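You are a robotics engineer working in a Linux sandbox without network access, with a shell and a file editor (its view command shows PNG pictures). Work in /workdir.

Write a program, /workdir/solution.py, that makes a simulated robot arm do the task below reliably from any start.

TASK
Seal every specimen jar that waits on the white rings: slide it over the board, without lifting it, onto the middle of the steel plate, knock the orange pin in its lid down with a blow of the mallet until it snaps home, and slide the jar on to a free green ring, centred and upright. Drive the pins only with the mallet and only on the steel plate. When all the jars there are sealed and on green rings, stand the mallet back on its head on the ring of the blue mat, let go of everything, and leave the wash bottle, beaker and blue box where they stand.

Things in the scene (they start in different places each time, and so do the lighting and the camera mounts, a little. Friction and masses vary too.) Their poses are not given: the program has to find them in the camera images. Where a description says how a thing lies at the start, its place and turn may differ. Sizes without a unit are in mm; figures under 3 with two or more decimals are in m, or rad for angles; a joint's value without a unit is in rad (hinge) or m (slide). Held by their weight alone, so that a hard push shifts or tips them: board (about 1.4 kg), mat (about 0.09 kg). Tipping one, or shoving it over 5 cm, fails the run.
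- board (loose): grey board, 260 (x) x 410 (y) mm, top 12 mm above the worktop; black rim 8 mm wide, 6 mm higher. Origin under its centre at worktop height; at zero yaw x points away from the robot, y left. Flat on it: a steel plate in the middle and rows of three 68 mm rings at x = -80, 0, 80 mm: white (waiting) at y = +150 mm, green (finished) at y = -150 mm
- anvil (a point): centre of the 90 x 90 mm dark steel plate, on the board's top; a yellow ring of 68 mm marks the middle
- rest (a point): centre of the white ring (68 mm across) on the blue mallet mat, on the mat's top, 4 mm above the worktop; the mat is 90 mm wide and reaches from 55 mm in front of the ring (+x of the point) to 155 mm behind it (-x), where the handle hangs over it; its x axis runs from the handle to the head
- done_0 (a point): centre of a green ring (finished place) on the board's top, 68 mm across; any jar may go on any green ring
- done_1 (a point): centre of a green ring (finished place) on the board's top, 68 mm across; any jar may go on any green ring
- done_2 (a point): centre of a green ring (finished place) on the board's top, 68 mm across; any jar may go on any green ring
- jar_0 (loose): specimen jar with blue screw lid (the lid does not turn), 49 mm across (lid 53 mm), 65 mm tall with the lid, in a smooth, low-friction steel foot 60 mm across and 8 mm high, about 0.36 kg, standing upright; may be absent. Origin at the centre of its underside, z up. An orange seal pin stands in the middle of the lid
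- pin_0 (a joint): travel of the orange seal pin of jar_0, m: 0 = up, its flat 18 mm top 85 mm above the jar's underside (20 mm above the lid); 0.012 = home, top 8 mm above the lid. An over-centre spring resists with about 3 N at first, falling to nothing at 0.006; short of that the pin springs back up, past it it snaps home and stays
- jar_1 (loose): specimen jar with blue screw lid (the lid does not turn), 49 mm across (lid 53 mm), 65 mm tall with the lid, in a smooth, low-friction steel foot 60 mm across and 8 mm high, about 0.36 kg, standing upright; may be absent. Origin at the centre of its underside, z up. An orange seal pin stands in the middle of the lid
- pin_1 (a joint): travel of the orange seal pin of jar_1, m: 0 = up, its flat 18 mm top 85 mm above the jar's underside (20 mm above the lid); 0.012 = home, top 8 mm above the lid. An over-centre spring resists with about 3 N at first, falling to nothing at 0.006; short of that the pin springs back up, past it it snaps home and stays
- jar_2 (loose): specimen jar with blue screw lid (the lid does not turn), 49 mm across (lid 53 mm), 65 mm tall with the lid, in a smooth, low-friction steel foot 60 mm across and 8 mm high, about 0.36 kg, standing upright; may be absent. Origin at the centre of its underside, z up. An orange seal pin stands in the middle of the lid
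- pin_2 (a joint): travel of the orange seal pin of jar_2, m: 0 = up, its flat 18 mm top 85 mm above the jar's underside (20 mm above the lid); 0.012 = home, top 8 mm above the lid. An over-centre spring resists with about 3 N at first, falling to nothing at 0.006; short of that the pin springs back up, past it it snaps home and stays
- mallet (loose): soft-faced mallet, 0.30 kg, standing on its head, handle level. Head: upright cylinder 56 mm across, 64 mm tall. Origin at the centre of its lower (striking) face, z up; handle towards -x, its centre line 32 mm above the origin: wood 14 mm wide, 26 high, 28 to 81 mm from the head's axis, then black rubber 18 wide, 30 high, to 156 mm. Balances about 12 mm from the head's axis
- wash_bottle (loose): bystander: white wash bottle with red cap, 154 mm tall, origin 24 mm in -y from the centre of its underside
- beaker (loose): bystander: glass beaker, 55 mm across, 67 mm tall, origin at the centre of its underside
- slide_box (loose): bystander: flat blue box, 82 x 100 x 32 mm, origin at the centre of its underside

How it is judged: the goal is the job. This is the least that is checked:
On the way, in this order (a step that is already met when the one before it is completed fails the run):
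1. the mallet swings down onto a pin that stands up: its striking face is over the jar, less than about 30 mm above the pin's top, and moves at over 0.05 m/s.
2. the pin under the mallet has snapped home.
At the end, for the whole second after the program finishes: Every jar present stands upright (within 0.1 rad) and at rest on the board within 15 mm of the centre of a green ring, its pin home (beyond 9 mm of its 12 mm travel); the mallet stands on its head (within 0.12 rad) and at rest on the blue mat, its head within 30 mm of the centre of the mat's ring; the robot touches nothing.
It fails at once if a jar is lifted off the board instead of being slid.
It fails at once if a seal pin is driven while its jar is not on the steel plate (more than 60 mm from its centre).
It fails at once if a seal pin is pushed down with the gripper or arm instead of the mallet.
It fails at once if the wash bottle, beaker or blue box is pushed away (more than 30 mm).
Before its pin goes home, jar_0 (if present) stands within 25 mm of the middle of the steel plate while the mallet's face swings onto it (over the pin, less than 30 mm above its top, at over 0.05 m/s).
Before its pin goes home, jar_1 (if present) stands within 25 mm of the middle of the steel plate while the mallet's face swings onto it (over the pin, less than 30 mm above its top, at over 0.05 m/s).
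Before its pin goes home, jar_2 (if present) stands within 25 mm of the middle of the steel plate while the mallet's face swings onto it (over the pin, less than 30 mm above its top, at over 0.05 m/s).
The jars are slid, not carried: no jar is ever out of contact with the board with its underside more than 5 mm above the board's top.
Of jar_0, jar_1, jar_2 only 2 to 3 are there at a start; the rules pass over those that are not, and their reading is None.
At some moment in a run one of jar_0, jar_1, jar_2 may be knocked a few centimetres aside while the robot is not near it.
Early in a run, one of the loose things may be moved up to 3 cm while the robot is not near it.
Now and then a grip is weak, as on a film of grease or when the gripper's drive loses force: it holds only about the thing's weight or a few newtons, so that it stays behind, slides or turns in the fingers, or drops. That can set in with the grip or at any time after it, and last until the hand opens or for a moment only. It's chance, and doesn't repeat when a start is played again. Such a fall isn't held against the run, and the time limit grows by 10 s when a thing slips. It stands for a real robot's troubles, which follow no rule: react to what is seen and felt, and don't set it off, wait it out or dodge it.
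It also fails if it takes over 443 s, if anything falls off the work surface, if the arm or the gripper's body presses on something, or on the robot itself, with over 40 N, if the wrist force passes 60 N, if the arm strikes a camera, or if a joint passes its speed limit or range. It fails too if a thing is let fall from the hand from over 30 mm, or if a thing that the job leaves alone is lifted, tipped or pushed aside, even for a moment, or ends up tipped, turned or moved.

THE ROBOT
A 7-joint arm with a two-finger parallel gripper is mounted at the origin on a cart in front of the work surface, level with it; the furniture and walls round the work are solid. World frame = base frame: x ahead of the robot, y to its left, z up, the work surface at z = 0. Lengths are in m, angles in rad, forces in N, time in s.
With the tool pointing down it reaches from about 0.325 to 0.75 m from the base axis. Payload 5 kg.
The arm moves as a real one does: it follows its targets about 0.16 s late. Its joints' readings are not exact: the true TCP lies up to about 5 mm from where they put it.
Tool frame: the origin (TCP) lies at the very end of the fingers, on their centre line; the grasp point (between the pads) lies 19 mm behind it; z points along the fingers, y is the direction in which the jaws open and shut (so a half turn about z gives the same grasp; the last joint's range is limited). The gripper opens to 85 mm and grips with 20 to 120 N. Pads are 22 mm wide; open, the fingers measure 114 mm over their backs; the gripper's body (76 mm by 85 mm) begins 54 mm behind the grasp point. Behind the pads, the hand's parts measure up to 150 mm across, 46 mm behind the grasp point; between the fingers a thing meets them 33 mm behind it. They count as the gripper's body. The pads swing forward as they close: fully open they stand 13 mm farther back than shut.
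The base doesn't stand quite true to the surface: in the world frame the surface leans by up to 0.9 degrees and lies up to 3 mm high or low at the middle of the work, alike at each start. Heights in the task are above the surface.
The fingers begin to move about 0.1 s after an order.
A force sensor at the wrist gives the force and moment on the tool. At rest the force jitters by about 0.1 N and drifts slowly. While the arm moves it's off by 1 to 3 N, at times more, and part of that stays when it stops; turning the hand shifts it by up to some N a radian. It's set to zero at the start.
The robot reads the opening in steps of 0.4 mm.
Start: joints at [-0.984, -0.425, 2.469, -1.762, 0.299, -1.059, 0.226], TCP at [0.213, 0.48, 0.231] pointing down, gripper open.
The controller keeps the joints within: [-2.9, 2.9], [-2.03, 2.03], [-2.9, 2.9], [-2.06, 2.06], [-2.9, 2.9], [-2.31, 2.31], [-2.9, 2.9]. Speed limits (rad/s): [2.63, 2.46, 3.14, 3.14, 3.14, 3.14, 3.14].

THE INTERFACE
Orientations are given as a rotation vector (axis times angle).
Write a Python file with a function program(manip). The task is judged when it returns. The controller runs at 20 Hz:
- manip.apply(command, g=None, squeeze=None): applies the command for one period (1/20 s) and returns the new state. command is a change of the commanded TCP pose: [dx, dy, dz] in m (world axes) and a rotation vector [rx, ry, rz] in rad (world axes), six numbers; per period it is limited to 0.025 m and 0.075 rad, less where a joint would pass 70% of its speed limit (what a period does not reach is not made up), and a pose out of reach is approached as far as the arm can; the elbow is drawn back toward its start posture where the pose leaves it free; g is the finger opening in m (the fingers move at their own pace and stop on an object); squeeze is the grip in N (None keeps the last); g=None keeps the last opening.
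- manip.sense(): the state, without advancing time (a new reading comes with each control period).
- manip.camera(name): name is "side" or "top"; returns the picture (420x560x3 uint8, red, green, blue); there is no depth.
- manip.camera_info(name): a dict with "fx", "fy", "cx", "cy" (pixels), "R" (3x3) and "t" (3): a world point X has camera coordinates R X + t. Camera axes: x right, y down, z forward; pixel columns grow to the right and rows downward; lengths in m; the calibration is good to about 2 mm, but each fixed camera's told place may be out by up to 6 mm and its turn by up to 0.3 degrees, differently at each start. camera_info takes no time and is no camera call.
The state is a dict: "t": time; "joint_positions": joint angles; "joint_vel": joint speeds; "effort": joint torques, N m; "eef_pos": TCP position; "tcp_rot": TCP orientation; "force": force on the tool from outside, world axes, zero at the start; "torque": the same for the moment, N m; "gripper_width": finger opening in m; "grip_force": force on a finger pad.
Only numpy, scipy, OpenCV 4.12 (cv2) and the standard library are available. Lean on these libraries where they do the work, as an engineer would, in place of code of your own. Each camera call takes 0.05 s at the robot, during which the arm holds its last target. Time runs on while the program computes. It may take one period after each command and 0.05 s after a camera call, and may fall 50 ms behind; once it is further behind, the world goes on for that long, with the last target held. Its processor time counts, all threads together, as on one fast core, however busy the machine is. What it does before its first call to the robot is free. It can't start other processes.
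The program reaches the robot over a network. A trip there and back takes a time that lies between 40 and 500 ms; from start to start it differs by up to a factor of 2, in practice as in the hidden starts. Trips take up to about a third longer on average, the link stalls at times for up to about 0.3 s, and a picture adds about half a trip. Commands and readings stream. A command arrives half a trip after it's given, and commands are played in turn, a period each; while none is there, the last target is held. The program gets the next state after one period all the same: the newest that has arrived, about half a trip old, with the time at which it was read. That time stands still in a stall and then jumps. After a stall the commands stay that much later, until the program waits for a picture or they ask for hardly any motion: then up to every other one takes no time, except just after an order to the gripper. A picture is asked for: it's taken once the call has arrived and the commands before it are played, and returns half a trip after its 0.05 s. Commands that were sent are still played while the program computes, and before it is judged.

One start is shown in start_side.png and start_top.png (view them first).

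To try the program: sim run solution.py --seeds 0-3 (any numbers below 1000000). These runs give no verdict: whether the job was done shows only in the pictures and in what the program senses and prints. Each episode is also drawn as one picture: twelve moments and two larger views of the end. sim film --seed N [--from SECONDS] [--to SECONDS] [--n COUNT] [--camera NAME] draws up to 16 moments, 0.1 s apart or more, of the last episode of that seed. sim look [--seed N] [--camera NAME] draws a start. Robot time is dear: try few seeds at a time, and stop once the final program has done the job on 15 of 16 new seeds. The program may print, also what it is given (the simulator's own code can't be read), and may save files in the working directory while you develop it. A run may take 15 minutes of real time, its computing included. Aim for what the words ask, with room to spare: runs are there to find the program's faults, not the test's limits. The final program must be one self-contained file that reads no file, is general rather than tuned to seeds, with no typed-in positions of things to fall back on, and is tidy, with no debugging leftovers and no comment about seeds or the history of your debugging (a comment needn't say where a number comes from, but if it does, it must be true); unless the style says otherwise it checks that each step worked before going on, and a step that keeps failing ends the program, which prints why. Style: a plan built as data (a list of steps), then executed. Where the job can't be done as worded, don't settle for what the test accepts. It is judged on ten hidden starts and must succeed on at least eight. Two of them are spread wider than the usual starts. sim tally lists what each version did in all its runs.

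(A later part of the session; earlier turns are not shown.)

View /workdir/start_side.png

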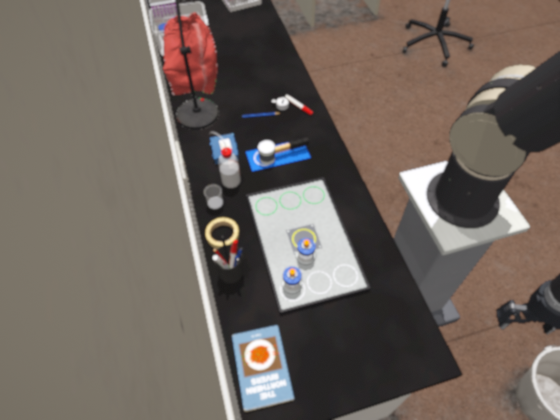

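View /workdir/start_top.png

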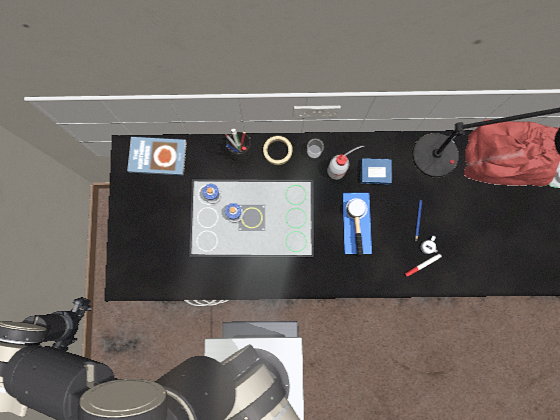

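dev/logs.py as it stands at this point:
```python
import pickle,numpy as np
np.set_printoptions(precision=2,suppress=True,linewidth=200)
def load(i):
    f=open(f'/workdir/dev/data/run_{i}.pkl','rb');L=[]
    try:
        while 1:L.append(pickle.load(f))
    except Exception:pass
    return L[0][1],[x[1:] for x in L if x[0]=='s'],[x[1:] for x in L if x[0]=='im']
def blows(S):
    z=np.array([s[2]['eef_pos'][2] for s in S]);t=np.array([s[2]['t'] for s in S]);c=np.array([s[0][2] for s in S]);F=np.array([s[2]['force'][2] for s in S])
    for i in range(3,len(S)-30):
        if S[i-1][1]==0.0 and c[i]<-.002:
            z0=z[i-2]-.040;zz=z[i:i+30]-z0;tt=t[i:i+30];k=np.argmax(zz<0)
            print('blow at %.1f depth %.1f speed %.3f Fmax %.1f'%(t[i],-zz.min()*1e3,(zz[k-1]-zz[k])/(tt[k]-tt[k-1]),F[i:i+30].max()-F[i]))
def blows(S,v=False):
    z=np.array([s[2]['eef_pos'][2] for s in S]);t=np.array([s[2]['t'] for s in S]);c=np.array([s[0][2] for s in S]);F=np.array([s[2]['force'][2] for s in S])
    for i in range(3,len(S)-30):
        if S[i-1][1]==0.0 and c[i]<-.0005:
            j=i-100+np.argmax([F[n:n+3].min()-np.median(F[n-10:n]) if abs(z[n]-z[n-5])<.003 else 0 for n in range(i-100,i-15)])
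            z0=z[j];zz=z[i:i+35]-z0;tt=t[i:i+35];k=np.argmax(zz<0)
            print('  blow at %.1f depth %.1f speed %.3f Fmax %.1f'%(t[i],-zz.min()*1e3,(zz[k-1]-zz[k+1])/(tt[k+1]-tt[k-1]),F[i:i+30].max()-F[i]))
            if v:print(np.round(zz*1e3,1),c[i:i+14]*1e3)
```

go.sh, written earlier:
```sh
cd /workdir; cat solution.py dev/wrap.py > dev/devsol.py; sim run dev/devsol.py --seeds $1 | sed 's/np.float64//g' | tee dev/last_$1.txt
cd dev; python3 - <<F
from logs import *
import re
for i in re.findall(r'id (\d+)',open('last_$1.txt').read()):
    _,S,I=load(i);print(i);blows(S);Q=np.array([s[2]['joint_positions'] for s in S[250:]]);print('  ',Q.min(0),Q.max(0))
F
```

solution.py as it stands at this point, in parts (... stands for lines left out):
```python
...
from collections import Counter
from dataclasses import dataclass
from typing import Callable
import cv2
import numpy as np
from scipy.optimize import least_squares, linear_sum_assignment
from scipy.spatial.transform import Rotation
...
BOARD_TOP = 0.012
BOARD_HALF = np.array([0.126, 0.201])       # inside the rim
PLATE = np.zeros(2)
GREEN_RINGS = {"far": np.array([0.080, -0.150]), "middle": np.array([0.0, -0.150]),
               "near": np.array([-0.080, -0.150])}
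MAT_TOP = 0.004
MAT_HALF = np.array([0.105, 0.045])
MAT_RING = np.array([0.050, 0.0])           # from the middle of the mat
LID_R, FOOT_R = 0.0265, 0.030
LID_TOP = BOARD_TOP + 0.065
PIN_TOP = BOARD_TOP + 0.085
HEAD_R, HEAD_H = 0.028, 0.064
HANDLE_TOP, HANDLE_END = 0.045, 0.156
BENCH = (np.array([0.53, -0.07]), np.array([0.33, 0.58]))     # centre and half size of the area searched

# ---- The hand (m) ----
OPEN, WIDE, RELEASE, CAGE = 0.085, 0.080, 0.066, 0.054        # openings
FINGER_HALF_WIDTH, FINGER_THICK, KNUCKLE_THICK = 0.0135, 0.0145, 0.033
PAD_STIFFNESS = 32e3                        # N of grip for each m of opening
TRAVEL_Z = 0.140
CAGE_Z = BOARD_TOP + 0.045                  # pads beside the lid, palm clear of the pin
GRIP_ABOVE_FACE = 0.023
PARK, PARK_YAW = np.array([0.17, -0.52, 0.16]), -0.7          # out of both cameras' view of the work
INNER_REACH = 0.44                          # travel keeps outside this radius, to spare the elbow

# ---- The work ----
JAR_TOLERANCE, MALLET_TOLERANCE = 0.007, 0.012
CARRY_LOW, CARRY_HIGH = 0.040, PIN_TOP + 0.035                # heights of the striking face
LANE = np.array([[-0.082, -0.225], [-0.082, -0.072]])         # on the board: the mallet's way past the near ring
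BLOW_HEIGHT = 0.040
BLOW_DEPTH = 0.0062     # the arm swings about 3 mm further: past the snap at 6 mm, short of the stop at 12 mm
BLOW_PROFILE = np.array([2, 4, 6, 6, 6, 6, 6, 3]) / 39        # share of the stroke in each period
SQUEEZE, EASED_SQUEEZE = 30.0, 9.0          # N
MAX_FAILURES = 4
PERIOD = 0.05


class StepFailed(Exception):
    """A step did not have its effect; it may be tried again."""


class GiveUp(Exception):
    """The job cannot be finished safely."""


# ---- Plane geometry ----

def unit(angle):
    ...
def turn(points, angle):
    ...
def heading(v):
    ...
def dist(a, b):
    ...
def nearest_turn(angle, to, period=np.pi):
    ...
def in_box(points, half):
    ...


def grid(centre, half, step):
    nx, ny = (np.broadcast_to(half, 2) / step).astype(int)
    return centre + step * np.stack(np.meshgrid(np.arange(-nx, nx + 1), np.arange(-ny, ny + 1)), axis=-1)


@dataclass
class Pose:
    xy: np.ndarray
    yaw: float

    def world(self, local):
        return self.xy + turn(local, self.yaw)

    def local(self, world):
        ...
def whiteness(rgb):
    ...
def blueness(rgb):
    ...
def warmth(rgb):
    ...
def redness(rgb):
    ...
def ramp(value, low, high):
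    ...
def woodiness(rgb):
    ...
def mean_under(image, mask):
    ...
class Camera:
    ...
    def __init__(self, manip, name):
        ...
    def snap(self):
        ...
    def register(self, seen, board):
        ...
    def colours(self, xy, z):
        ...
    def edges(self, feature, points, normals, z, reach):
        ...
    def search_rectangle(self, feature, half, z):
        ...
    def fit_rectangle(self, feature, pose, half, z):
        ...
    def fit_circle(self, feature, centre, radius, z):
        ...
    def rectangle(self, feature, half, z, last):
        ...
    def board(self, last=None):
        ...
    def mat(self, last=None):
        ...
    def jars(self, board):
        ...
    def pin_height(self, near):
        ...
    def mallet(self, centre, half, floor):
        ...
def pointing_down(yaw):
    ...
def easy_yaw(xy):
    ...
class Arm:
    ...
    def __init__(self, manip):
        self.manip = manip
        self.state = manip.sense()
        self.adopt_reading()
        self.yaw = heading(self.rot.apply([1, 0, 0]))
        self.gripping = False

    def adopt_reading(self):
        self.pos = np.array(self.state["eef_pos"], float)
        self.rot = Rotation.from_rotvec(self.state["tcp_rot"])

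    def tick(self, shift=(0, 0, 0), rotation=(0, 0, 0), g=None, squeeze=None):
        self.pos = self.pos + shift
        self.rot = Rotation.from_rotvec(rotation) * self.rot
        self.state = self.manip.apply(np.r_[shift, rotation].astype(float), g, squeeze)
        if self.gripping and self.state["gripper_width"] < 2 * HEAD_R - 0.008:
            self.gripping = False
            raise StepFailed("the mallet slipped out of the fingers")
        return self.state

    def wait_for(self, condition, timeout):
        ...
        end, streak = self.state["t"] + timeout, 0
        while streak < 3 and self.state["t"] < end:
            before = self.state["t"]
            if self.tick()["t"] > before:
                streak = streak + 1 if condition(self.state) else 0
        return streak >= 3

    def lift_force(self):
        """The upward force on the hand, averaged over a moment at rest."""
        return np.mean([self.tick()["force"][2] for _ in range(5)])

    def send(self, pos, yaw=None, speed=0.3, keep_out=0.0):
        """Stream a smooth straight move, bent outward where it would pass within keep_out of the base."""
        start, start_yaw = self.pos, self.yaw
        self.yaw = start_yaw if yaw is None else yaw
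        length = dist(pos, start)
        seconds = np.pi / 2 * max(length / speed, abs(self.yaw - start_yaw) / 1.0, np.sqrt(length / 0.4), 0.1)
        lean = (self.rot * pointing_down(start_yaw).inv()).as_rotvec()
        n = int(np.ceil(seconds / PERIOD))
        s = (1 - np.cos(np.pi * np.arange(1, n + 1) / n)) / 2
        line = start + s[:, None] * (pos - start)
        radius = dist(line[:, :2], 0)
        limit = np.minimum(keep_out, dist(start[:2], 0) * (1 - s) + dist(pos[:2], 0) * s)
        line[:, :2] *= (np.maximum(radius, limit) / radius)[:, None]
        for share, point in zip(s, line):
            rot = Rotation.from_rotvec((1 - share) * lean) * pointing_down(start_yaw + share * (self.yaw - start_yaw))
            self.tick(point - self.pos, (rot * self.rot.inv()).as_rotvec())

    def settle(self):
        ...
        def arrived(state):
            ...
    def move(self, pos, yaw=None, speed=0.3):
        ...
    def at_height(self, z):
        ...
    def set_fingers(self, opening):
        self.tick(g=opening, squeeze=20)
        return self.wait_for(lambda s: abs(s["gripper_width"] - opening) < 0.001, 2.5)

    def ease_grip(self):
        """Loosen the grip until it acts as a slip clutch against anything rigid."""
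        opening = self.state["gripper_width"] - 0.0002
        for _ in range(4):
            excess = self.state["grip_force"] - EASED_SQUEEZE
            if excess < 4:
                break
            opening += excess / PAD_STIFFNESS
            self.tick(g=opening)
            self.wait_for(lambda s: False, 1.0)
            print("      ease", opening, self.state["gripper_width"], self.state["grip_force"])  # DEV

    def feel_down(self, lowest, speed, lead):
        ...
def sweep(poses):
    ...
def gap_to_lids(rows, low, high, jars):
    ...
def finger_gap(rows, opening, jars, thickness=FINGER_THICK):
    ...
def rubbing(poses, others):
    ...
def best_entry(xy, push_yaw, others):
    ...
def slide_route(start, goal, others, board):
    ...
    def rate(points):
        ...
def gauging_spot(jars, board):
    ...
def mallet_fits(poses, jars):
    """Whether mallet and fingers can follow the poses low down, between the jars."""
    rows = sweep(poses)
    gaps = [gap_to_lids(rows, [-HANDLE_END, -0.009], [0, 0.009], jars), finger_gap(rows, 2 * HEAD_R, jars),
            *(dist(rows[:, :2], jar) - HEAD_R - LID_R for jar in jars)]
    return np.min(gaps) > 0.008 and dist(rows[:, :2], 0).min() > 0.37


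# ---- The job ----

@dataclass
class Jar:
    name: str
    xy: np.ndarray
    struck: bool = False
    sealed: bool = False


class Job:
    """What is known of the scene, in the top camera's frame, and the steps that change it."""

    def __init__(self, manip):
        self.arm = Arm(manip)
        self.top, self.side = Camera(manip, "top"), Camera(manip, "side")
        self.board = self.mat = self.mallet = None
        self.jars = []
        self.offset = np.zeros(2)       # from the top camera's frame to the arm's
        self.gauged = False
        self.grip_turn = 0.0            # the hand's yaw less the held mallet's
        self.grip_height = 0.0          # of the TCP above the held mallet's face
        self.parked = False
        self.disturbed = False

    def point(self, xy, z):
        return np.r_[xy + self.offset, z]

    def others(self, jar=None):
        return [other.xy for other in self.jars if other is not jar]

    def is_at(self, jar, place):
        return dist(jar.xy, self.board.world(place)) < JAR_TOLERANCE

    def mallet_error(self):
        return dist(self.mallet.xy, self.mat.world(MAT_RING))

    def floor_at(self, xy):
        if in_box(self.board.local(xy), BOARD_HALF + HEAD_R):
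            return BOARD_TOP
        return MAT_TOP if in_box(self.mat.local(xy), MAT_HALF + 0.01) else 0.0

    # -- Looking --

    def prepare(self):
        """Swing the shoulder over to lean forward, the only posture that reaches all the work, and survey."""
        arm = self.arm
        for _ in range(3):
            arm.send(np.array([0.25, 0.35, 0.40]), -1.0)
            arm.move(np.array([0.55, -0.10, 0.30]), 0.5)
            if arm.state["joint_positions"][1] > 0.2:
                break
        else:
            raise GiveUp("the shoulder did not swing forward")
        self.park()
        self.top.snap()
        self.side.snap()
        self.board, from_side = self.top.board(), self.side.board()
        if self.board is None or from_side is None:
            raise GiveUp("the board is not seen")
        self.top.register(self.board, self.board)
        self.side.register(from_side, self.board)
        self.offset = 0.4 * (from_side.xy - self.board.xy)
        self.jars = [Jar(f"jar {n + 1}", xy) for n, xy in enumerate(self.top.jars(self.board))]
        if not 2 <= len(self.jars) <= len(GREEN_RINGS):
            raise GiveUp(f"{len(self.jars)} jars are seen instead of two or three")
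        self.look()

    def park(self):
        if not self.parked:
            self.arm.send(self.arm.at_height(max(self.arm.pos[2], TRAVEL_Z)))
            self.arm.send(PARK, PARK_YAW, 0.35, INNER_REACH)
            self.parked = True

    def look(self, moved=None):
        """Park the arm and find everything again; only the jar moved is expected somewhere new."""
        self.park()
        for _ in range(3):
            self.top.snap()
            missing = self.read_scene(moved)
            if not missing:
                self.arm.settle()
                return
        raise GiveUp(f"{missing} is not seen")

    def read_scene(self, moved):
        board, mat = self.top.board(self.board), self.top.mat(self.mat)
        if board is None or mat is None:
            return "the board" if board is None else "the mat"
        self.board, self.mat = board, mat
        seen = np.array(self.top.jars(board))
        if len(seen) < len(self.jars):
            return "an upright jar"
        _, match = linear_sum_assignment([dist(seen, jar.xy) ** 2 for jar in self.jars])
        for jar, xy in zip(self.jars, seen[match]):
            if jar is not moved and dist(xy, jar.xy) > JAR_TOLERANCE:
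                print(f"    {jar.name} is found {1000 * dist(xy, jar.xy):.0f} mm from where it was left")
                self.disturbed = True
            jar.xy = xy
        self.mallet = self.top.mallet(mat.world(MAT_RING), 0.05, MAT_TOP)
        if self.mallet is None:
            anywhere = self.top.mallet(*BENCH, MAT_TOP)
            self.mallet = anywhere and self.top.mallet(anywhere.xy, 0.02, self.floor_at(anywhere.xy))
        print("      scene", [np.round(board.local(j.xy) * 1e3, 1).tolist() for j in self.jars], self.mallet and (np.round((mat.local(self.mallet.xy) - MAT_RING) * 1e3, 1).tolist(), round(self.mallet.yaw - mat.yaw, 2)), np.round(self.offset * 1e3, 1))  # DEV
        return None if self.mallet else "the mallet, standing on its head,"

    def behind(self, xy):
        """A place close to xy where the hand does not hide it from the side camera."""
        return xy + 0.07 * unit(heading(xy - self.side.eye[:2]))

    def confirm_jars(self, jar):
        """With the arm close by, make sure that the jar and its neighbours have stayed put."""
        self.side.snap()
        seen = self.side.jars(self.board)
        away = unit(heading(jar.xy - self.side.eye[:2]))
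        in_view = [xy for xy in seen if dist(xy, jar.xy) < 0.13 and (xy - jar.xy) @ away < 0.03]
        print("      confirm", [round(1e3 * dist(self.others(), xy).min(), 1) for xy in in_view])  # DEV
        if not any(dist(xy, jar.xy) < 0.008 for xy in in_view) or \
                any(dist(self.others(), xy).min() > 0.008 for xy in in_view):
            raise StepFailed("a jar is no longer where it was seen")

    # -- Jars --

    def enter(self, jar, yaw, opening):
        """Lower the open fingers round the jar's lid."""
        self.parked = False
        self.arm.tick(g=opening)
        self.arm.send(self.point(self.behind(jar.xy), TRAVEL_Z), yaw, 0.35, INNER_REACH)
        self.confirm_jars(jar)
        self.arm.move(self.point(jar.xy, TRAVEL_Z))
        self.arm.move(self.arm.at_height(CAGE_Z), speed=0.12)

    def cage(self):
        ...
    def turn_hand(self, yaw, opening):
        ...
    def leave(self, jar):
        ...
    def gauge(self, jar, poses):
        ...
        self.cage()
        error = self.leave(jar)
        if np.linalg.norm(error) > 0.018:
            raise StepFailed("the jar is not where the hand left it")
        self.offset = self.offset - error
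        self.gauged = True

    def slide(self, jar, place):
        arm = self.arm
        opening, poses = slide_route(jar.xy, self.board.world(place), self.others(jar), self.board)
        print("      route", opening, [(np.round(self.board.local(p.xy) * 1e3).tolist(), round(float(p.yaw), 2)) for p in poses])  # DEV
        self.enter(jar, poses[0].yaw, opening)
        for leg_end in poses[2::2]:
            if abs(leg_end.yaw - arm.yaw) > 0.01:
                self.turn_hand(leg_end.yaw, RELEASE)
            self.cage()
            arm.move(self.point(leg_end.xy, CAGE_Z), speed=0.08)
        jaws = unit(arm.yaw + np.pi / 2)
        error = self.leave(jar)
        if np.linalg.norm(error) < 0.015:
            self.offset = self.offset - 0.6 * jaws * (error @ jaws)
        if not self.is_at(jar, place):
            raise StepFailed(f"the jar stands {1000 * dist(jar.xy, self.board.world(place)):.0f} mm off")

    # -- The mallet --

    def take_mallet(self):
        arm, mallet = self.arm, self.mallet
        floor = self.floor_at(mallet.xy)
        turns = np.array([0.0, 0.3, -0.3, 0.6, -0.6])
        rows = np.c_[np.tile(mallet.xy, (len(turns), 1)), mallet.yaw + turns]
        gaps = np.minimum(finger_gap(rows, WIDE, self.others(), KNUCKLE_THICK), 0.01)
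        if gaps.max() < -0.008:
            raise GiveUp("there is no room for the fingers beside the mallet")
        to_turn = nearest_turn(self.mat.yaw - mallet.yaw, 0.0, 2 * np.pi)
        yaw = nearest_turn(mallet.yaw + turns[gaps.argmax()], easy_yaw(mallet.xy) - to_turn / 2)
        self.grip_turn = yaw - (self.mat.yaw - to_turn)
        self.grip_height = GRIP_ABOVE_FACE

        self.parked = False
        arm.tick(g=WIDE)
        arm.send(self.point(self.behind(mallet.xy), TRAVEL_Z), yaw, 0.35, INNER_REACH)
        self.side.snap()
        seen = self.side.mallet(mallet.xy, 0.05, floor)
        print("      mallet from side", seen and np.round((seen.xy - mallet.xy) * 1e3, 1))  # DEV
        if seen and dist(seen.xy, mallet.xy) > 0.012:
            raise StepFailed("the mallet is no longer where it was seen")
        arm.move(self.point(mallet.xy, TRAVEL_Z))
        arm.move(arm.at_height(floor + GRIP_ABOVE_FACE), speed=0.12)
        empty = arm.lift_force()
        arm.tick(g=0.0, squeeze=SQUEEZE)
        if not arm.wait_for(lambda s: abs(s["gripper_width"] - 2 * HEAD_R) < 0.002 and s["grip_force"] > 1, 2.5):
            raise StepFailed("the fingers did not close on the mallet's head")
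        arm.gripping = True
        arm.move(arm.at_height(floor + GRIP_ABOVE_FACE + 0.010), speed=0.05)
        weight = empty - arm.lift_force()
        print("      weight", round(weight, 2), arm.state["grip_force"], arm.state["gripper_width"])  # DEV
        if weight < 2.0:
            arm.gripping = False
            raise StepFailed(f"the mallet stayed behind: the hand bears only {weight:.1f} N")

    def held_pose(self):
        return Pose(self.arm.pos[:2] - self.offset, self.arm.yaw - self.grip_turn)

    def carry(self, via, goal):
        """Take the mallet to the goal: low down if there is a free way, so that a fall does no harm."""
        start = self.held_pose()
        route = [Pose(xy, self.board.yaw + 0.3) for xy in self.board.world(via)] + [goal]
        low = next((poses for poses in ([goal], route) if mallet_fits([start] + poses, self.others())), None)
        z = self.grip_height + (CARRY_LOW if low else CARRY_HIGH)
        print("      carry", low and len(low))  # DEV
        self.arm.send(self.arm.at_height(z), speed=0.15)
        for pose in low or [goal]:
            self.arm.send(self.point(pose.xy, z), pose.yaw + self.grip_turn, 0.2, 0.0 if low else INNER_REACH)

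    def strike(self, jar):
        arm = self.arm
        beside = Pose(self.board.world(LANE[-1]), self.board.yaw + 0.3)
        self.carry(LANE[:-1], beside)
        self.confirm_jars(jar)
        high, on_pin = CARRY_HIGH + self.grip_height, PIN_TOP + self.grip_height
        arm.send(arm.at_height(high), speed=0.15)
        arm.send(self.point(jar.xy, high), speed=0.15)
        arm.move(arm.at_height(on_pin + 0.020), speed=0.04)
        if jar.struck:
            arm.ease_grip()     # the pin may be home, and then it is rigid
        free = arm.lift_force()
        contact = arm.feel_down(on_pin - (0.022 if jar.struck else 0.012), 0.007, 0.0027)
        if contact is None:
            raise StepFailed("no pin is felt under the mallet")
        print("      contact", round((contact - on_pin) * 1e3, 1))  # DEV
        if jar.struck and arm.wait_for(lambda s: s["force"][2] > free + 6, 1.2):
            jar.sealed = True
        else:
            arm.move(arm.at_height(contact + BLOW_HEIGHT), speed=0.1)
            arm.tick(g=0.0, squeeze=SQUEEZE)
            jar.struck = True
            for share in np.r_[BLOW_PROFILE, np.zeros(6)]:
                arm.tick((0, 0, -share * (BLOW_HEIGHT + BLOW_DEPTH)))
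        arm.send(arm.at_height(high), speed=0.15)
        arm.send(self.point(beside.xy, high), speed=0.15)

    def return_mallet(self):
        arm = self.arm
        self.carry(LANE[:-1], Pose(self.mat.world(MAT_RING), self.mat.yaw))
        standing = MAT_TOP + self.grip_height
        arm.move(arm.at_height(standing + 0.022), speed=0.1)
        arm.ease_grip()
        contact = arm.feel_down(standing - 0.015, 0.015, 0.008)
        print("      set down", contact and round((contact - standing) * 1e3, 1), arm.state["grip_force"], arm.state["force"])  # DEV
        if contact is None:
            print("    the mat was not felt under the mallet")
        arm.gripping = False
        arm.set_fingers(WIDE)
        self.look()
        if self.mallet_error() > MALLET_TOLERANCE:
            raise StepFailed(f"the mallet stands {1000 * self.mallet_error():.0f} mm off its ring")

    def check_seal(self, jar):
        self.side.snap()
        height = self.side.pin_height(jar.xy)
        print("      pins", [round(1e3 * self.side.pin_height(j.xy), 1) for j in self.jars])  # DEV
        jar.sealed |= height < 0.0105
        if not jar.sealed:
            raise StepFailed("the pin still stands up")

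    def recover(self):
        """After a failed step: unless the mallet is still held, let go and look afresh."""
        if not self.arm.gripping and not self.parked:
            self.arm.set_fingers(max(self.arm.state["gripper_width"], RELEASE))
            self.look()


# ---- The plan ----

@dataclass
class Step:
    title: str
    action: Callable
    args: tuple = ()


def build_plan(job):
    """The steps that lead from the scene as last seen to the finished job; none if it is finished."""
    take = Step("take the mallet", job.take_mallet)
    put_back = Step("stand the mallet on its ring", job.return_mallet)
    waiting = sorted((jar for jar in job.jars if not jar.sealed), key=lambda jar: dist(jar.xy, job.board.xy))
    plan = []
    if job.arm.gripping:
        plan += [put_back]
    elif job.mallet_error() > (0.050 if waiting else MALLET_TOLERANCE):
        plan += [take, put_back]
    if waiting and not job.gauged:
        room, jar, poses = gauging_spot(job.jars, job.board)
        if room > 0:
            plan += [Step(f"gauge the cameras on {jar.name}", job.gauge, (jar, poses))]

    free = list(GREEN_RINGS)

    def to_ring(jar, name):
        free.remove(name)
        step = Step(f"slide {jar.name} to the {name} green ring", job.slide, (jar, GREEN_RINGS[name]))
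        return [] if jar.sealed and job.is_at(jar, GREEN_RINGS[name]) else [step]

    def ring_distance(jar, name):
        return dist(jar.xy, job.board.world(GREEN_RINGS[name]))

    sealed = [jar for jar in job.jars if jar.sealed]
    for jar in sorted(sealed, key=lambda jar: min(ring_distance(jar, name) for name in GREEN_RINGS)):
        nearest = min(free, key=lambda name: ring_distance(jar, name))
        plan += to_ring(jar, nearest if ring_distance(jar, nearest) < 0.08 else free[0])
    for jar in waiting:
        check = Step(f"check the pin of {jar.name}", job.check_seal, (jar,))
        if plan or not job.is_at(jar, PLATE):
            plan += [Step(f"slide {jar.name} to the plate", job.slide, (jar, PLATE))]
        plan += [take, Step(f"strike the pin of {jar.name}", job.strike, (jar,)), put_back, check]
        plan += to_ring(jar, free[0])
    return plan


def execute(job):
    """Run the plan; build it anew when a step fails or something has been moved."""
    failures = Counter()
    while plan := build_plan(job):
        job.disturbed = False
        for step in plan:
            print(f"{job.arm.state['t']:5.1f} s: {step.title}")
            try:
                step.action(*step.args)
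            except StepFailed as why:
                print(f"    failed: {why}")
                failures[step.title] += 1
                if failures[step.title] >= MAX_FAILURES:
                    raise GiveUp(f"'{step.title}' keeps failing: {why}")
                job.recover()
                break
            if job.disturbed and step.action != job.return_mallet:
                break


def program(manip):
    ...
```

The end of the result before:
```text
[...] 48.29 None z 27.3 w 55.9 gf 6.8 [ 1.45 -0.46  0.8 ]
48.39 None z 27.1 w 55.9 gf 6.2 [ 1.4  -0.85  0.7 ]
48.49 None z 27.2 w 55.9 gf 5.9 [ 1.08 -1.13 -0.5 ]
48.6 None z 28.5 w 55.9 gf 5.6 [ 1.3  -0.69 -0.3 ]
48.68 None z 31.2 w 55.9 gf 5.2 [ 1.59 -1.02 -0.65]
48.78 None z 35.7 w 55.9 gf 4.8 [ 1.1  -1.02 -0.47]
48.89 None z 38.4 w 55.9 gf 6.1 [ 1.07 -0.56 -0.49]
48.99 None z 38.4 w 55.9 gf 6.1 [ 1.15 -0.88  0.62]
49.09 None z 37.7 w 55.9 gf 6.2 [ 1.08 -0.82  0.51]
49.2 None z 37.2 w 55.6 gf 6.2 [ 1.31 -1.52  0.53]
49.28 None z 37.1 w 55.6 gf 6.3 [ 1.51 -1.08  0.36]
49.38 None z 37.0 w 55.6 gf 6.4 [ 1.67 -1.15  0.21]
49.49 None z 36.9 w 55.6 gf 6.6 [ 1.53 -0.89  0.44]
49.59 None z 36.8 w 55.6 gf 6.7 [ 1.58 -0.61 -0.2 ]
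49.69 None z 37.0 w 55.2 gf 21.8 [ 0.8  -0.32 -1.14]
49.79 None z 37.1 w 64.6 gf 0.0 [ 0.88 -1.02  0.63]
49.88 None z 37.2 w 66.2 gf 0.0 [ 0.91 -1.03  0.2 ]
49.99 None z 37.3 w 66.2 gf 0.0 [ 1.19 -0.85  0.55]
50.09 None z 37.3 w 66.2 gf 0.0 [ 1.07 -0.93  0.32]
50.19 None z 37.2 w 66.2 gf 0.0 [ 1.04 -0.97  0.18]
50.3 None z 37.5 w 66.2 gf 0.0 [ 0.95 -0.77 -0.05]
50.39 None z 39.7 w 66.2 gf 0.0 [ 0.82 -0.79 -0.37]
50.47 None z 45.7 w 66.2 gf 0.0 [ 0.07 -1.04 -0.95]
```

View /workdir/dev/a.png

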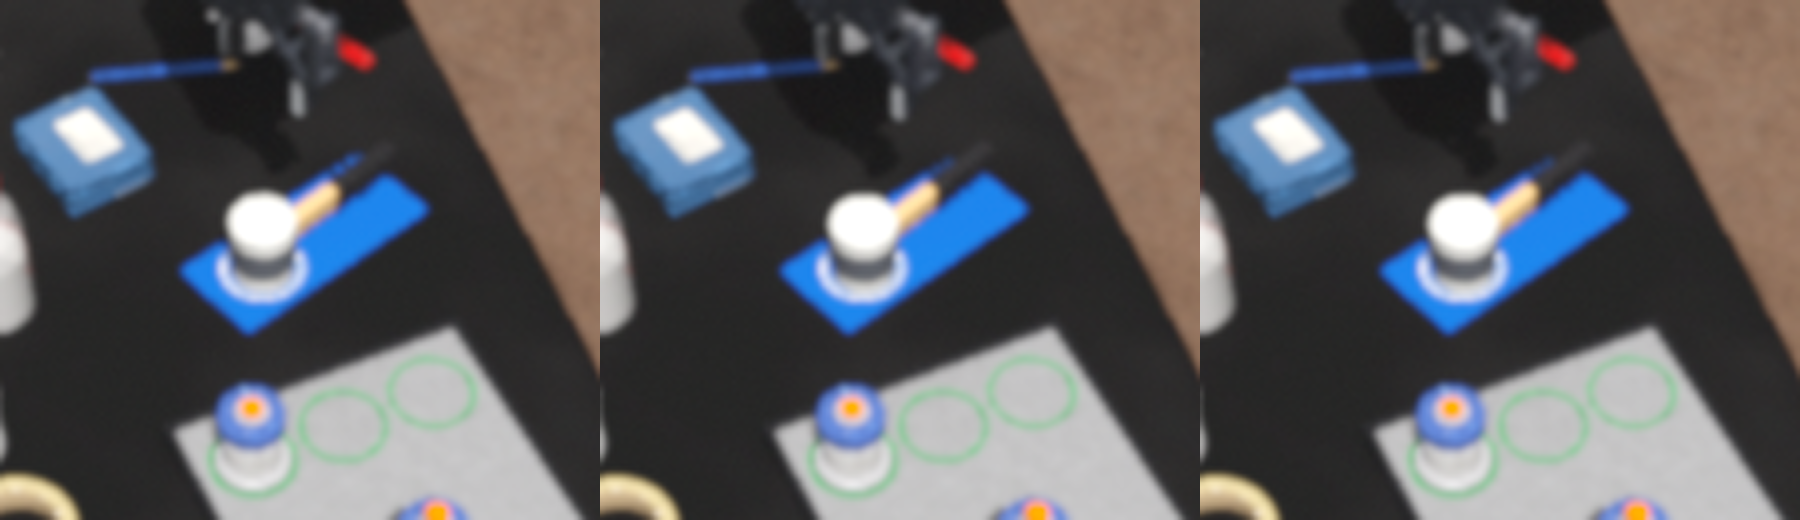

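```bash
cd /workdir; cat > dev/ed.py <<'E'
s=open('/workdir/solution.py').read()
def rep(a,b):
    global s
    assert s.count(a)==1,(s.count(a),a)
    s=s.replace(a,b)
def between(a,b,new):
    global s
    i=s.index(a);j=s.index(b,i);s=s[:i]+new+s[j:]
def save(): open('/workdir/solution.py','w').write(s)
E
cd dev; python3 - <<'E'
from ed import *
rep('''class GiveUp(''','''class Slipped(StepFailed):
    """The grip on the mallet has given way."""


class GiveUp(''')
rep("CARRY_LOW, CARRY_HIGH = 0.040, PIN_TOP + 0.035                # heights of the striking face",
"""CARRY_LOW = 0.056       # of the striking face: a mallet that slips falls clear of the fingers, but not far
CARRY_HIGH = PIN_TOP + 0.028
RESCUE_Z = 0.195        # of the TCP: clear of a mallet that rests on a jar
STRIKE_AHEAD = 0.007    # the head stands this far beyond the pin, which brings its balance point over it""")
rep("SQUEEZE, EASED_SQUEEZE = 30.0, 9.0          # N","SQUEEZE, WEAK_SQUEEZE, EASED_SQUEEZE = 20.0, 12.0, 9.0        # N")
rep("PIN_TOP = BOARD_TOP + 0.085","PIN_TOP, PIN_HOME = BOARD_TOP + 0.085, BOARD_TOP + 0.073")
rep("        self.gripping = False\n\n    def adopt","        self.least_grip = 0.0       # a pad force below this means that the mallet is slipping\n\n    def adopt")
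between("        if self.gripping and self.state","        return self.state\n",'''        if self.state["grip_force"] < self.least_grip:
            self.least_grip = 0.0
            raise Slipped(f"the grip on the mallet fell to {self.state['grip_force']:.0f} N")
''')
rep("    def tick(self, shift=(0, 0, 0), rotation=(0, 0, 0), g=None, squeeze=None):","    def tick(self, shift=(0, 0, 0), rotation=(0, 0, 0), g=None):")
rep("astype(float), g, squeeze)","astype(float), g, SQUEEZE)")
rep("self.tick(g=opening, squeeze=20)","self.tick(g=opening)")
rep('''    def lift_force(self):''','''    def pause(self, seconds):
        self.wait_for(lambda state: False, seconds)

    def lift_force(self):''')
rep("            self.wait_for(lambda s: False, 1.0)\n","            self.pause(1.0)\n")
rep('''        opening = self.state["gripper_width"] - 0.0002
''','''        self.least_grip = min(self.least_grip, 1.0)
        opening = self.state["gripper_width"] - 0.0002
''')
rep('''        self.yaw = start_yaw if yaw is None else yaw
''','''        yaw = start_yaw if yaw is None else yaw
''')
rep("abs(self.yaw - start_yaw) / 1.0","abs(yaw - start_yaw) / 1.0")
rep('''            rot = Rotation.from_rotvec((1 - share) * lean) * pointing_down(start_yaw + share * (self.yaw - start_yaw))
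''','''            self.yaw = start_yaw + share * (yaw - start_yaw)
            rot = Rotation.from_rotvec((1 - share) * lean) * pointing_down(self.yaw)
''')
rep('''        self.grip_height = 0.0          # of the TCP above the held mallet's face
''','''        self.holding = False
        self.perch = None               # the jar on which the mallet has come to rest, if any
        self.pin_level = None           # the TCP's height at which the mallet last met a standing pin
''')
between("        seen = np.array(self.top.jars(board))","    def behind(",'''        seen = np.reshape(self.top.jars(board), (-1, 2))
        hidden = list(self.jars)
        for i, k in zip(*linear_sum_assignment([dist(seen, jar.xy) ** 2 for jar in self.jars])):
            jar = self.jars[i]
            if jar is not moved and dist(seen[k], jar.xy) > JAR_TOLERANCE:
                print(f"    {jar.name} is found {1000 * dist(seen[k], jar.xy):.0f} mm from where it was left")
                self.disturbed = True
            jar.xy = seen[k]
            hidden.remove(jar)
        if hidden:
            self.perch, self.mallet = hidden[0], self.top.mallet(hidden[0].xy, 0.035, PIN_HOME)
            return None if self.mallet and len(hidden) == 1 else f"{hidden[-1].name}, upright on the board,"
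        self.perch, self.mallet = None, self.top.mallet(mat.world(MAT_RING), 0.05, MAT_TOP)
        if self.mallet is None:
            anywhere = self.top.mallet(*BENCH, MAT_TOP)
            self.mallet = anywhere and self.top.mallet(anywhere.xy, 0.02, self.floor_at(anywhere.xy))
        print("      scene", [np.round(board.local(j.xy) * 1e3, 1).tolist() for j in self.jars], self.mallet and (np.round((mat.local(self.mallet.xy) - MAT_RING) * 1e3, 1).tolist(), round(self.mallet.yaw - mat.yaw, 2)), np.round(self.offset * 1e3, 1))  # DEV
        return None if self.mallet else "the mallet, standing on its head,"

    def read_pins(self):
        doubtful = [jar for jar in self.jars if jar.struck and not jar.sealed and jar is not self.perch]
        if doubtful:
            self.side.snap()
            print("      pins", [round(1e3 * self.side.pin_height(j.xy), 1) for j in self.jars])  # DEV
        for jar in doubtful:
            jar.sealed = self.side.pin_height(jar.xy) < 0.0105

''')
rep('''                self.arm.settle()
                return
''','''                self.read_pins()
                self.arm.settle()
                return
''')
rep("@dataclass\nclass Jar:","@dataclass(eq=False)\nclass Jar:")
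between("    def confirm_jars(","    # -- Jars --",'''    def confirm_jars(self, jar, within):
        """With the arm close by, make sure that the jar and its neighbours have stayed put."""
        self.side.snap()
        away = unit(heading(jar.xy - self.side.eye[:2]))
        in_view = [xy for xy in self.side.jars(self.board)
                   if dist(xy, jar.xy) < within and (xy - jar.xy) @ away < 0.03]
        print("      confirm", [round(1e3 * dist(self.others(), xy).min(), 1) for xy in in_view])  # DEV
        if not any(dist(xy, jar.xy) < 0.009 for xy in in_view) or \\
                any(dist(self.others(), xy).min() > 0.009 for xy in in_view):
            raise StepFailed("a jar is no longer where it was seen")

    def confirm_mallet(self, floor):
        """The same for the mallet; if the side camera cannot make it out, the top camera's word stands."""
        self.side.snap()
        head, roundness = self.side.fit_circle(whiteness, self.mallet.xy, HEAD_R, floor + HEAD_H - 0.003)
        print("      mallet from side", np.round((head - self.mallet.xy) * 1e3, 1), round(roundness, 2))  # DEV
        if roundness < 0.6 or dist(head, self.mallet.xy) > 0.012:
            seen = self.side.mallet(self.mallet.xy, 0.05, floor)
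            if seen and dist(seen.xy, self.mallet.xy) > 0.012:
                raise StepFailed("the mallet is no longer where it was seen")

''')
rep("        self.confirm_jars(jar)\n        self.arm.move","        self.confirm_jars(jar, within=0.12)\n        self.arm.move")
rep('''    def slide(self, jar, place):
        arm = self.arm
''','''    def slide(self, jar, place):
        if self.is_at(jar, place):
            return
        arm = self.arm
''')
between("    def take_mallet(","# ---- The plan ----",'''    def take_mallet(self):
        arm, mallet = self.arm, self.mallet
        floor = PIN_HOME if self.perch else self.floor_at(mallet.xy)
        hover = RESCUE_Z if self.perch else TRAVEL_Z
        turns = np.array([0.0, 0.3, -0.3, 0.6, -0.6])
        rows = np.c_[np.tile(mallet.xy, (len(turns), 1)), mallet.yaw + turns]
        gaps = np.minimum(finger_gap(rows, OPEN, [] if self.perch else self.others(), KNUCKLE_THICK), 0.01)
        if gaps.max() < -0.008:
            raise GiveUp("there is no room for the fingers beside the mallet")
        to_turn = nearest_turn(self.mat.yaw - mallet.yaw, 0.0, 2 * np.pi)
        yaw = nearest_turn(mallet.yaw + turns[gaps.argmax()], easy_yaw(mallet.xy) - to_turn / 2)
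        self.grip_turn = yaw - (self.mat.yaw - to_turn)

        self.parked = False
        arm.tick(g=OPEN)
        arm.send(self.point(self.behind(mallet.xy), hover), yaw, 0.35, INNER_REACH)
        self.confirm_mallet(floor)
        arm.move(self.point(mallet.xy, hover))
        arm.move(arm.at_height(floor + GRIP_HEIGHT + (0.006 if self.perch else 0)), speed=0.12)
        empty = arm.lift_force()
        arm.tick(g=CAGE)
        if not arm.wait_for(lambda s: abs(s["gripper_width"] - 2 * HEAD_R) < 0.002 and s["grip_force"] > 1, 2.5):
            raise StepFailed("the fingers did not close on the mallet's head")
        self.holding, arm.least_grip = True, WEAK_SQUEEZE
        arm.move(arm.pos + [0, 0, 0.010], speed=0.05)
        weight = empty - arm.lift_force()
        print("      weight", round(weight, 2), arm.state["grip_force"], arm.state["gripper_width"])  # DEV
        if weight < 1.8:
            raise Slipped(f"the mallet stayed behind: the hand bears only {weight:.1f} N")

    def held_pose(self):
        return Pose(self.arm.pos[:2] - self.offset, self.arm.yaw - self.grip_turn)

    def carry(self, goal):
        """Take the mallet to the goal: low down if there is a free way, so that a fall does no harm."""
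        start = self.held_pose()
        by_lane = [Pose(self.board.world(LANE), self.board.yaw + HANDLE_TURN), goal]
        low = next((poses for poses in ([goal], by_lane) if mallet_fits([start] + poses, self.others())), None)
        z = RESCUE_Z if self.perch else GRIP_HEIGHT + (CARRY_LOW if low else CARRY_HIGH)
        print("      carry", low and len(low))  # DEV
        self.arm.send(self.arm.at_height(z), speed=0.15)
        for pose in low or [goal]:
            self.arm.send(self.point(pose.xy, z), pose.yaw + self.grip_turn, 0.2, 0.0 if low else INNER_REACH)

    def strike(self, jar):
        arm = self.arm
        beside = Pose(self.board.world(STAND_OFF), self.board.yaw + HANDLE_TURN)
        self.carry(beside)
        self.confirm_jars(jar, within=0.04)
        high, on_pin = CARRY_HIGH + GRIP_HEIGHT, PIN_TOP + GRIP_HEIGHT
        may_be_home, jar.struck = jar.struck, True
        arm.send(arm.at_height(high), speed=0.2)
        arm.send(self.point(jar.xy + STRIKE_AHEAD * unit(beside.yaw), high), speed=0.2)
        arm.move(arm.at_height(self.pin_level + 0.008 if self.pin_level else on_pin + 0.014), speed=0.04)
        if may_be_home:
            arm.ease_grip()     # a pin that is home is rigid
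        free = arm.lift_force()
        contact = arm.feel_down(on_pin - (0.022 if may_be_home else 0.012), 0.007, 0.0025)
        if contact is None:
            raise StepFailed("no pin is felt under the mallet")
        print("      contact", round((contact - on_pin) * 1e3, 1))  # DEV
        jar.sealed = may_be_home and arm.wait_for(lambda s: s["force"][2] > free + 6, 1.2)
        arm.tick(g=CAGE)
        if not jar.sealed:
            self.pin_level = max(contact, on_pin - 0.004)
            arm.move(arm.at_height(contact + BLOW_HEIGHT), speed=0.1)
            for share in np.r_[BLOW_PROFILE, np.zeros(6)]:
                arm.tick((0, 0, -share * (BLOW_HEIGHT + BLOW_DEPTH)))
        arm.move(arm.at_height(high), speed=0.15)
        arm.send(self.point(beside.xy, high), speed=0.2)

    def let_go(self, clear_height):
        self.holding, self.arm.least_grip = False, 0.0
        self.arm.set_fingers(WIDE)
        self.arm.send(self.arm.at_height(clear_height))
        self.look()

    def return_mallet(self):
        arm = self.arm
        self.carry(Pose(self.mat.world(MAT_RING), self.mat.yaw))
        standing = MAT_TOP + GRIP_HEIGHT
        arm.move(arm.at_height(standing + 0.018), speed=0.1)
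        arm.ease_grip()
        contact = arm.feel_down(standing - 0.015, 0.015, 0.006)
        print("      set down", contact and round((contact - standing) * 1e3, 1), arm.state["grip_force"], arm.state["force"])  # DEV
        if contact is None:
            raise Slipped("the mat is not felt under the mallet")
        self.let_go(TRAVEL_Z)
        if self.mallet_error() > MALLET_TOLERANCE:
            raise StepFailed(f"the mallet stands {1000 * self.mallet_error():.0f} mm off its ring")

    def check_seal(self, jar):
        if not jar.sealed:
            raise StepFailed("the pin still stands up")

    def abandon_grip(self):
        """Stand a slipping mallet on what is under it, if it is still between the fingers, and let go."""
        arm = self.arm
        arm.least_grip = 0.0
        arm.settle()
        arm.pause(0.5)
        xy = self.held_pose().xy
        to_jar = dist(self.others(), xy).min()
        if arm.state["grip_force"] > 1:
            if 0.015 < to_jar < HEAD_R + FOOT_R and arm.pos[2] > PIN_HOME:
                arm.least_grip = 1.0    # half over a jar it would topple: it is carried back instead
                return
            arm.ease_grip()
            support = PIN_TOP if to_jar <= 0.015 else self.floor_at(xy)
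            arm.move(arm.at_height(min(arm.pos[2], support + GRIP_HEIGHT)), speed=0.06)
        self.let_go(RESCUE_Z if to_jar < 0.12 else TRAVEL_Z)

    def recover(self, failure):
        """After a failed step: unless the mallet is firmly held, let go and look afresh."""
        if isinstance(failure, Slipped):
            self.abandon_grip()
        elif not self.holding and not self.parked:
            self.arm.set_fingers(max(self.arm.state["gripper_width"], RELEASE))
            self.arm.send(self.arm.at_height(RESCUE_Z if self.perch else TRAVEL_Z))
            self.look()


''')
rep("GRIP_ABOVE_FACE = 0.023","GRIP_HEIGHT = 0.023                         # of the TCP above the held mallet's face")
between("LANE = np.array(","BLOW_HEIGHT =","""LANE = np.array([-0.082, -0.225])           # on the board: where the mallet enters to pass the near green ring
STAND_OFF = np.array([-0.082, -0.072])      # on the board: where it rises beside the jar
HANDLE_TURN = 0.3                           # rad: keeps its handle away from the waiting jars
""")
rep("if job.arm.gripping:","if job.holding:")
rep('''        check = Step(f"check the pin of {jar.name}", job.check_seal, (jar,))
        if plan or not job.is_at(jar, PLATE):
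            plan += [Step(f"slide {jar.name} to the plate", job.slide, (jar, PLATE))]
        plan += [take, Step(f"strike the pin of {jar.name}", job.strike, (jar,)), put_back, check]
        plan += to_ring(jar, free[0])''','''        plan += [Step(f"slide {jar.name} to the plate", job.slide, (jar, PLATE)),
                 take,
                 Step(f"strike the pin of {jar.name}", job.strike, (jar,)),
                 put_back,
                 Step(f"check the pin of {jar.name}", job.check_seal, (jar,)),
                 *to_ring(jar, free[0])]''')
rep('''    plan = []
    if job.holding:
        plan += [put_back]
    elif job.mallet_error() > (0.050 if waiting else MALLET_TOLERANCE):
        plan += [take, put_back]
''','''    if job.holding:
        return [put_back]
    if job.mallet_error() > (0.050 if waiting else MALLET_TOLERANCE):
        return [take, put_back]
    plan = []
''')
rep('''"""The steps that lead from the scene as last seen to the finished job; none if it is finished."""''',
'''"""The steps from the scene as last seen to the finished job; a stray mallet is put right first."""''')
rep('''                job.recover()
                break
            if job.disturbed and step.action != job.return_mallet:''','''                job.recover(why)
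                break
            del failures[step.title]
            if job.disturbed:''')
save()
E
python3 - <<'E'
from logs import *
for i in(16458937,16442618,16080330,16399412):
    _,S,I=load(i);g=np.array([s[2]['grip_force'] for s in S]);print(np.histogram(g,[1,5,8,13,20,28,31,33,40])[0],g.min())
E
cd ..; bash dev/go.sh 6-9 | grep -v -e confirm -e route -e carry -e scene -e drawn
```

```text
[  1  31 119   2   4   5 815   0] 0.0
[   1    0  177    2    2    1 1291    0] 0.0
[   0    0  197    2   36    3 1154    0] 0.0
[   4   25  211   23    3    8 1399    0] 0.0
seed 6: ran (261.04 s, 2.94 s of it while the program computed)
  peaks (forces smoothed over 0.04 s; joint_speed as a share of its limit): {'wrist_N': 34.34, 'joint_speed': 0.64}
  printed:
    id 16468152
     12.5 s: gauge the cameras on jar 3
        failed: the jar is not where the hand left it
     30.5 s: gauge the cameras on jar 1
     48.8 s: slide jar 3 to the plate
     69.6 s: take the mallet
          mallet from side [-1.9 -1.7] 1.0
          weight 3.2 21.79603099822998 0.055566000000000004
     77.7 s: strike the pin of jar 3
          feel [0.1 0.1 0.2 0.4 0.7 3.2 3.2 3. ] 0.18 0.62 2.9
          contact 2.1
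     91.8 s: stand the mallet on its ring
          ease 0.055769113422915344 0.055944 10.972419083118439
          feel [ 0.4  0.4  0.4  0.4  0.4 27.5 26.7 29.9] 0.21 0.58 5.4
          set down -0.3 13.886237740516663 [-3.68070518  4.62565887 26.91862416]
          pins [(15.1), (15.8), (7.3)]
    106.5 s: check the pin of jar 3
    106.5 s: slide jar 3 to the far green ring
    122.8 s: slide jar 1 to the plate
    139.4 s: take the mallet
          mallet from side [-1.3 -0.9] 0.98
          weight 2.91 21.796225905418396 0.055566000000000004
    147.5 s: strike the pin of jar 1
          feel [-0.1  0.2  0.3 -0.1  0.1  3.1  2.7  2.5] 0.14 0.29 2.6
          contact 5.6
    160.1 s: stand the mallet on its ring
          ease 0.05547905808325112 0.055566000000000004 16.643455624580383
          ease 0.055717916071519255 0.055566000000000004 7.871476113796234
          feel [-0.1  0.2 -0.  -0.1  0.  15.9 25.1 33.6] 0.14 0.34 6.6
          set down 3.4 14.903155714273453 [ 0.09231204 -4.38760015 30.48949378]
          pins [(7.5), (15.8), (3.4)]
    174.7 s: check the pin of jar 1
    174.7 s: slide jar 1 to the middle green ring
    190.4 s: slide jar 2 to the plate
    208.1 s: take the mallet
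          mallet from side [-1.7 -0.9] 0.98
          weight 3.28 21.796121299266815 0.055566000000000004
    216.1 s: strike the pin of jar 2
          feel [-0.3 -0.2 -0.2 -0.3 -0.3  2.9  2.8  2.8] 0.15 0.36 2.7
          contact 2.4
    230.5 s: stand the mallet on its ring
          ease 0.0557693034965396 0.055944 10.985924899578094
          feel [ 0.5  0.2  0.2  0.6  0.4 32.6 29.  29.9] 0.27 0.97 6.4
          set down -0.1 13.921659886837006 [-6.85052542 -0.5241249  26.10113556]
          pins [(3.0), (7.5), (3.3)]
    244.1 s: check the pin of jar 2
    244.1 s: slide jar 2 to the near green ring
    Done at 259.5 s: 3 jars sealed and on green rings
seed 7: ran (212.31 s, 2.75 s of it while the program computed)
  peaks (forces smoothed over 0.04 s; joint_speed as a share of its limit): {'wrist_N': 23.2, 'joint_speed': 0.67}
  printed:
    id 16149811
     11.7 s: gauge the cameras on jar 2
     29.2 s: slide jar 2 to the plate
        jar 3 is found 47 mm from where it was left
     41.7 s: slide jar 2 to the plate
     41.7 s: take the mallet
          mallet from side [0.9 0. ] 1.0
          weight 2.68 21.863031685352325 0.055566000000000004
     48.8 s: strike the pin of jar 2
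          feel [0.6 0.7 0.7 0.4 0.3 3.1 3.3 3.1] 0.21 0.74 2.7
          contact 3.8
     61.4 s: stand the mallet on its ring
          ease 0.05576887677384913 0.055944 6.810503751039505
          feel [ 0.3  0.6  0.2  0.3 -0.  19.4 18.7 17.5] 0.22 0.72 6.2
          set down 0.2 7.666652128100395 [-0.94839516  3.51663578 14.12287317]
          pins [(16.4), (7.4), (14.9)]
     73.9 s: check the pin of jar 2
     73.9 s: slide jar 2 to the far green ring
     88.6 s: slide jar 3 to the plate
    103.0 s: take the mallet
          mallet from side [1.1 0.2] 1.0
          weight 3.17 21.853611767292023 0.055566000000000004
    110.1 s: strike the pin of jar 3
          feel [-0.  -0.   0.4  0.1  0.2  3.3  3.1  3. ] 0.19 0.53 2.7
          contact 3.7
    122.2 s: stand the mallet on its ring
          ease 0.05576904371342063 0.055944 6.749602630734444
          feel [ 0.7  0.7  0.2  0.1  0.4 19.9 18.4 18.7] 0.2 0.7 6.3
          set down 0.0 7.952216193079948 [-2.04176099  4.46943342 15.22834266]
          pins [(16.5), (3.1), (7.3)]
    134.6 s: check the pin of jar 3
    134.6 s: slide jar 3 to the middle green ring
    148.9 s: slide jar 1 to the plate
    164.9 s: take the mallet
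          mallet from side [ 0.9 -0.3] 1.0
          weight 3.06 21.862955689430237 0.055566000000000004
    171.9 s: strike the pin of jar 1
          feel [ 0.1  0.1 -0.2 -0.1 -0.1  3.1  3.   2.8] 0.16 0.53 2.7
          contact 3.8
    184.1 s: stand the mallet on its ring
          ease 0.05576886964923144 0.055944 6.599018946290016
          feel [ 0.7  0.1  0.  -0.   0.1  5.1 19.  20.2] 0.24 0.84 6.3
          set down 0.2 7.900545671582222 [-2.04270291  4.67734309 16.82407803]
          pins [(7.3), (3.1), (-0.1)]
    196.7 s: check the pin of jar 1
    196.7 s: slide jar 1 to the near green ring
    Done at 210.8 s: 3 jars sealed and on green rings
seed 8: ran (175.27 s, 2.26 s of it while the program computed)
  peaks (forces smoothed over 0.04 s; joint_speed as a share of its limit): {'wrist_N': 26.21, 'joint_speed': 0.61}
  printed:
    id 16299845
     11.9 s: gauge the cameras on jar 1
        failed: the jar is not where the hand left it
     28.9 s: gauge the cameras on jar 2
     46.2 s: slide jar 2 to the plate
     62.9 s: take the mallet
          mallet from side [ 0.  -1.2] 1.0
          weight 3.1 21.805199682712555 0.055566000000000004
     70.2 s: strike the pin of jar 2
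          feel [-0.1  0.1  0.1  0.4  0.3  2.1  3.5  3.1] 0.11 0.2 2.8
          contact 4.6
     83.0 s: stand the mallet on its ring
          ease 0.055769285391628745 0.055944 9.526969939470291
          feel [-0.   0.2  0.2 -0.1 -0.1  3.9 22.6 24.5] 0.18 0.59 6.1
          set down 0.7 11.31857380270958 [-3.79278028  8.04839923 21.17907643]
          pins [(15.6), (6.8)]
     96.0 s: check the pin of jar 2
     96.0 s: slide jar 2 to the far green ring
    111.0 s: slide jar 1 to the plate
    126.4 s: take the mallet
          mallet from side [ 0.2 -1.4] 1.0
          weight 3.02 21.817064881324768 0.055566000000000004
    133.7 s: strike the pin of jar 1
          feel [-0.3 -0.3  0.1 -0.1 -0.4  2.9  2.8  2.5] 0.13 0.17 2.8
          contact 4.4
    146.4 s: stand the mallet on its ring
          ease 0.05576884425206483 0.055944 9.057510048151016
          feel [ 0.   0.3  0.1  0.2 -0.2 22.2 26.2 25.6] 0.18 0.57 6.4
          set down 0.3 11.964044719934464 [-4.99270652  6.83995718 22.47700286]
          pins [(7.5), (3.0)]
    159.1 s: check the pin of jar 1
    159.1 s: slide jar 1 to the middle green ring
    Done at 173.8 s: 2 jars sealed and on green rings
seed 9: ran (261.26 s, 3.08 s of it while the program computed)
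  peaks (forces smoothed over 0.04 s; joint_speed as a share of its limit): {'wrist_N': 23.92, 'joint_speed': 0.67}
  printed:
    id 16366417
     11.5 s: gauge the cameras on jar 1
     28.9 s: slide jar 1 to the plate
     43.4 s: take the mallet
          mallet from side [2.7 2.6] 1.0
          weight 2.76 21.828262209892273 0.055566000000000004
     50.9 s: strike the pin of jar 1
        failed: a jar is no longer where it was seen
     54.2 s: stand the mallet on its ring
          ease 0.055767991030201323 0.055944 8.253404349088669
          feel [-0.  -0.1  0.4  0.3 -0.4 13.6 16.6 10.9] 0.19 0.57 6.0
          set down 0.1 9.04611736536026 [-2.09592479  1.12010762  7.514462  ]
        jar 1 is found 63 mm from where it was left
     67.2 s: slide jar 1 to the plate
     80.7 s: take the mallet
          mallet from side [3.2 3. ] 1.0
          weight 3.14 21.829562187194824 0.055566000000000004
     88.2 s: strike the pin of jar 1
          feel [0.1 0.  0.1 0.1 0.2 3.  3.4 3.3] 0.19 0.6 2.7
          contact 3.2
    101.4 s: stand the mallet on its ring
          ease 0.055769575992211703 0.055944 8.102982491254807
          feel [ 0.3  0.6  0.5  0.7  0.4 22.9 22.2 22.5] 0.2 0.72 6.4
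          set down 0.1 10.455825626850128 [-5.71937031  2.34991378 18.86741326]
          pins [(7.3), (15.3), (13.8)]
    113.9 s: check the pin of jar 1
    113.9 s: slide jar 1 to the far green ring
    129.3 s: slide jar 2 to the plate
    145.2 s: take the mallet
          mallet from side [3.2 3.1] 1.0
          weight 3.13 21.834315061569214 0.055566000000000004
    152.9 s: strike the pin of jar 2
          feel [0.1 0.4 0.2 0.1 0.3 3.1 3.2 3. ] 0.18 0.4 2.8
          contact 3.2
    165.9 s: stand the mallet on its ring
          ease 0.05576942763252557 0.055944 7.979047000408173
          feel [ 0.8  0.1  0.2  0.1  0.4  6.3 21.3 21.4] 0.23 0.83 6.2
          set down 0.4 9.60832066833973 [-2.81260436  4.28994957 17.86308684]
          pins [(5.0), (7.2), (13.7)]
    179.3 s: check the pin of jar 2
    179.3 s: slide jar 2 to the middle green ring
    194.0 s: slide jar 3 to the plate
    212.3 s: take the mallet
          mallet from side [2.9 3. ] 1.0
          weight 3.25 21.83213174343109 0.055566000000000004
    219.7 s: strike the pin of jar 3
          feel [-0.1 -0.1  0.1 -0.1 -0.   1.8  2.5  2.6] 0.15 0.1 2.7
          contact 3.1
    232.5 s: stand the mallet on its ring
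          ease 0.05576951547487081 0.055944 8.121515214443207
          feel [ 0.4  0.4  0.   0.5  0.3  8.8 23.4 23.7] 0.19 0.59 6.4
          set down 0.1 10.822180062532425 [-5.04953327  1.53159642 20.27701968]
          pins [(5.2), (5.6), (7.5)]
    245.1 s: check the pin of jar 3
    245.1 s: slide jar 3 to the near green ring
    Done at 259.7 s: 3 jars sealed and on green rings
4 run
16468152
   [-2.01  0.28  0.15 -2.06 -0.96 -1.43 -0.65] [ 0.19  0.99  1.34 -1.39 -0.07 -0.58  1.86]
16149811
   [-1.88  0.28  0.06 -2.06 -0.92 -1.21 -1.68] [ 0.33  0.82  1.32 -1.68 -0.03 -0.6   1.5 ]
16299845
   [-2.    0.28  0.21 -2.06 -1.   -1.41 -1.18] [-0.18  1.01  1.38 -1.48 -0.11 -0.7   1.18]
16366417
   [-1.98  0.28 -0.07 -2.06 -0.96 -1.45 -0.61] [ 0.66  0.99  1.4  -1.41  0.03 -0.59  1.63]
```

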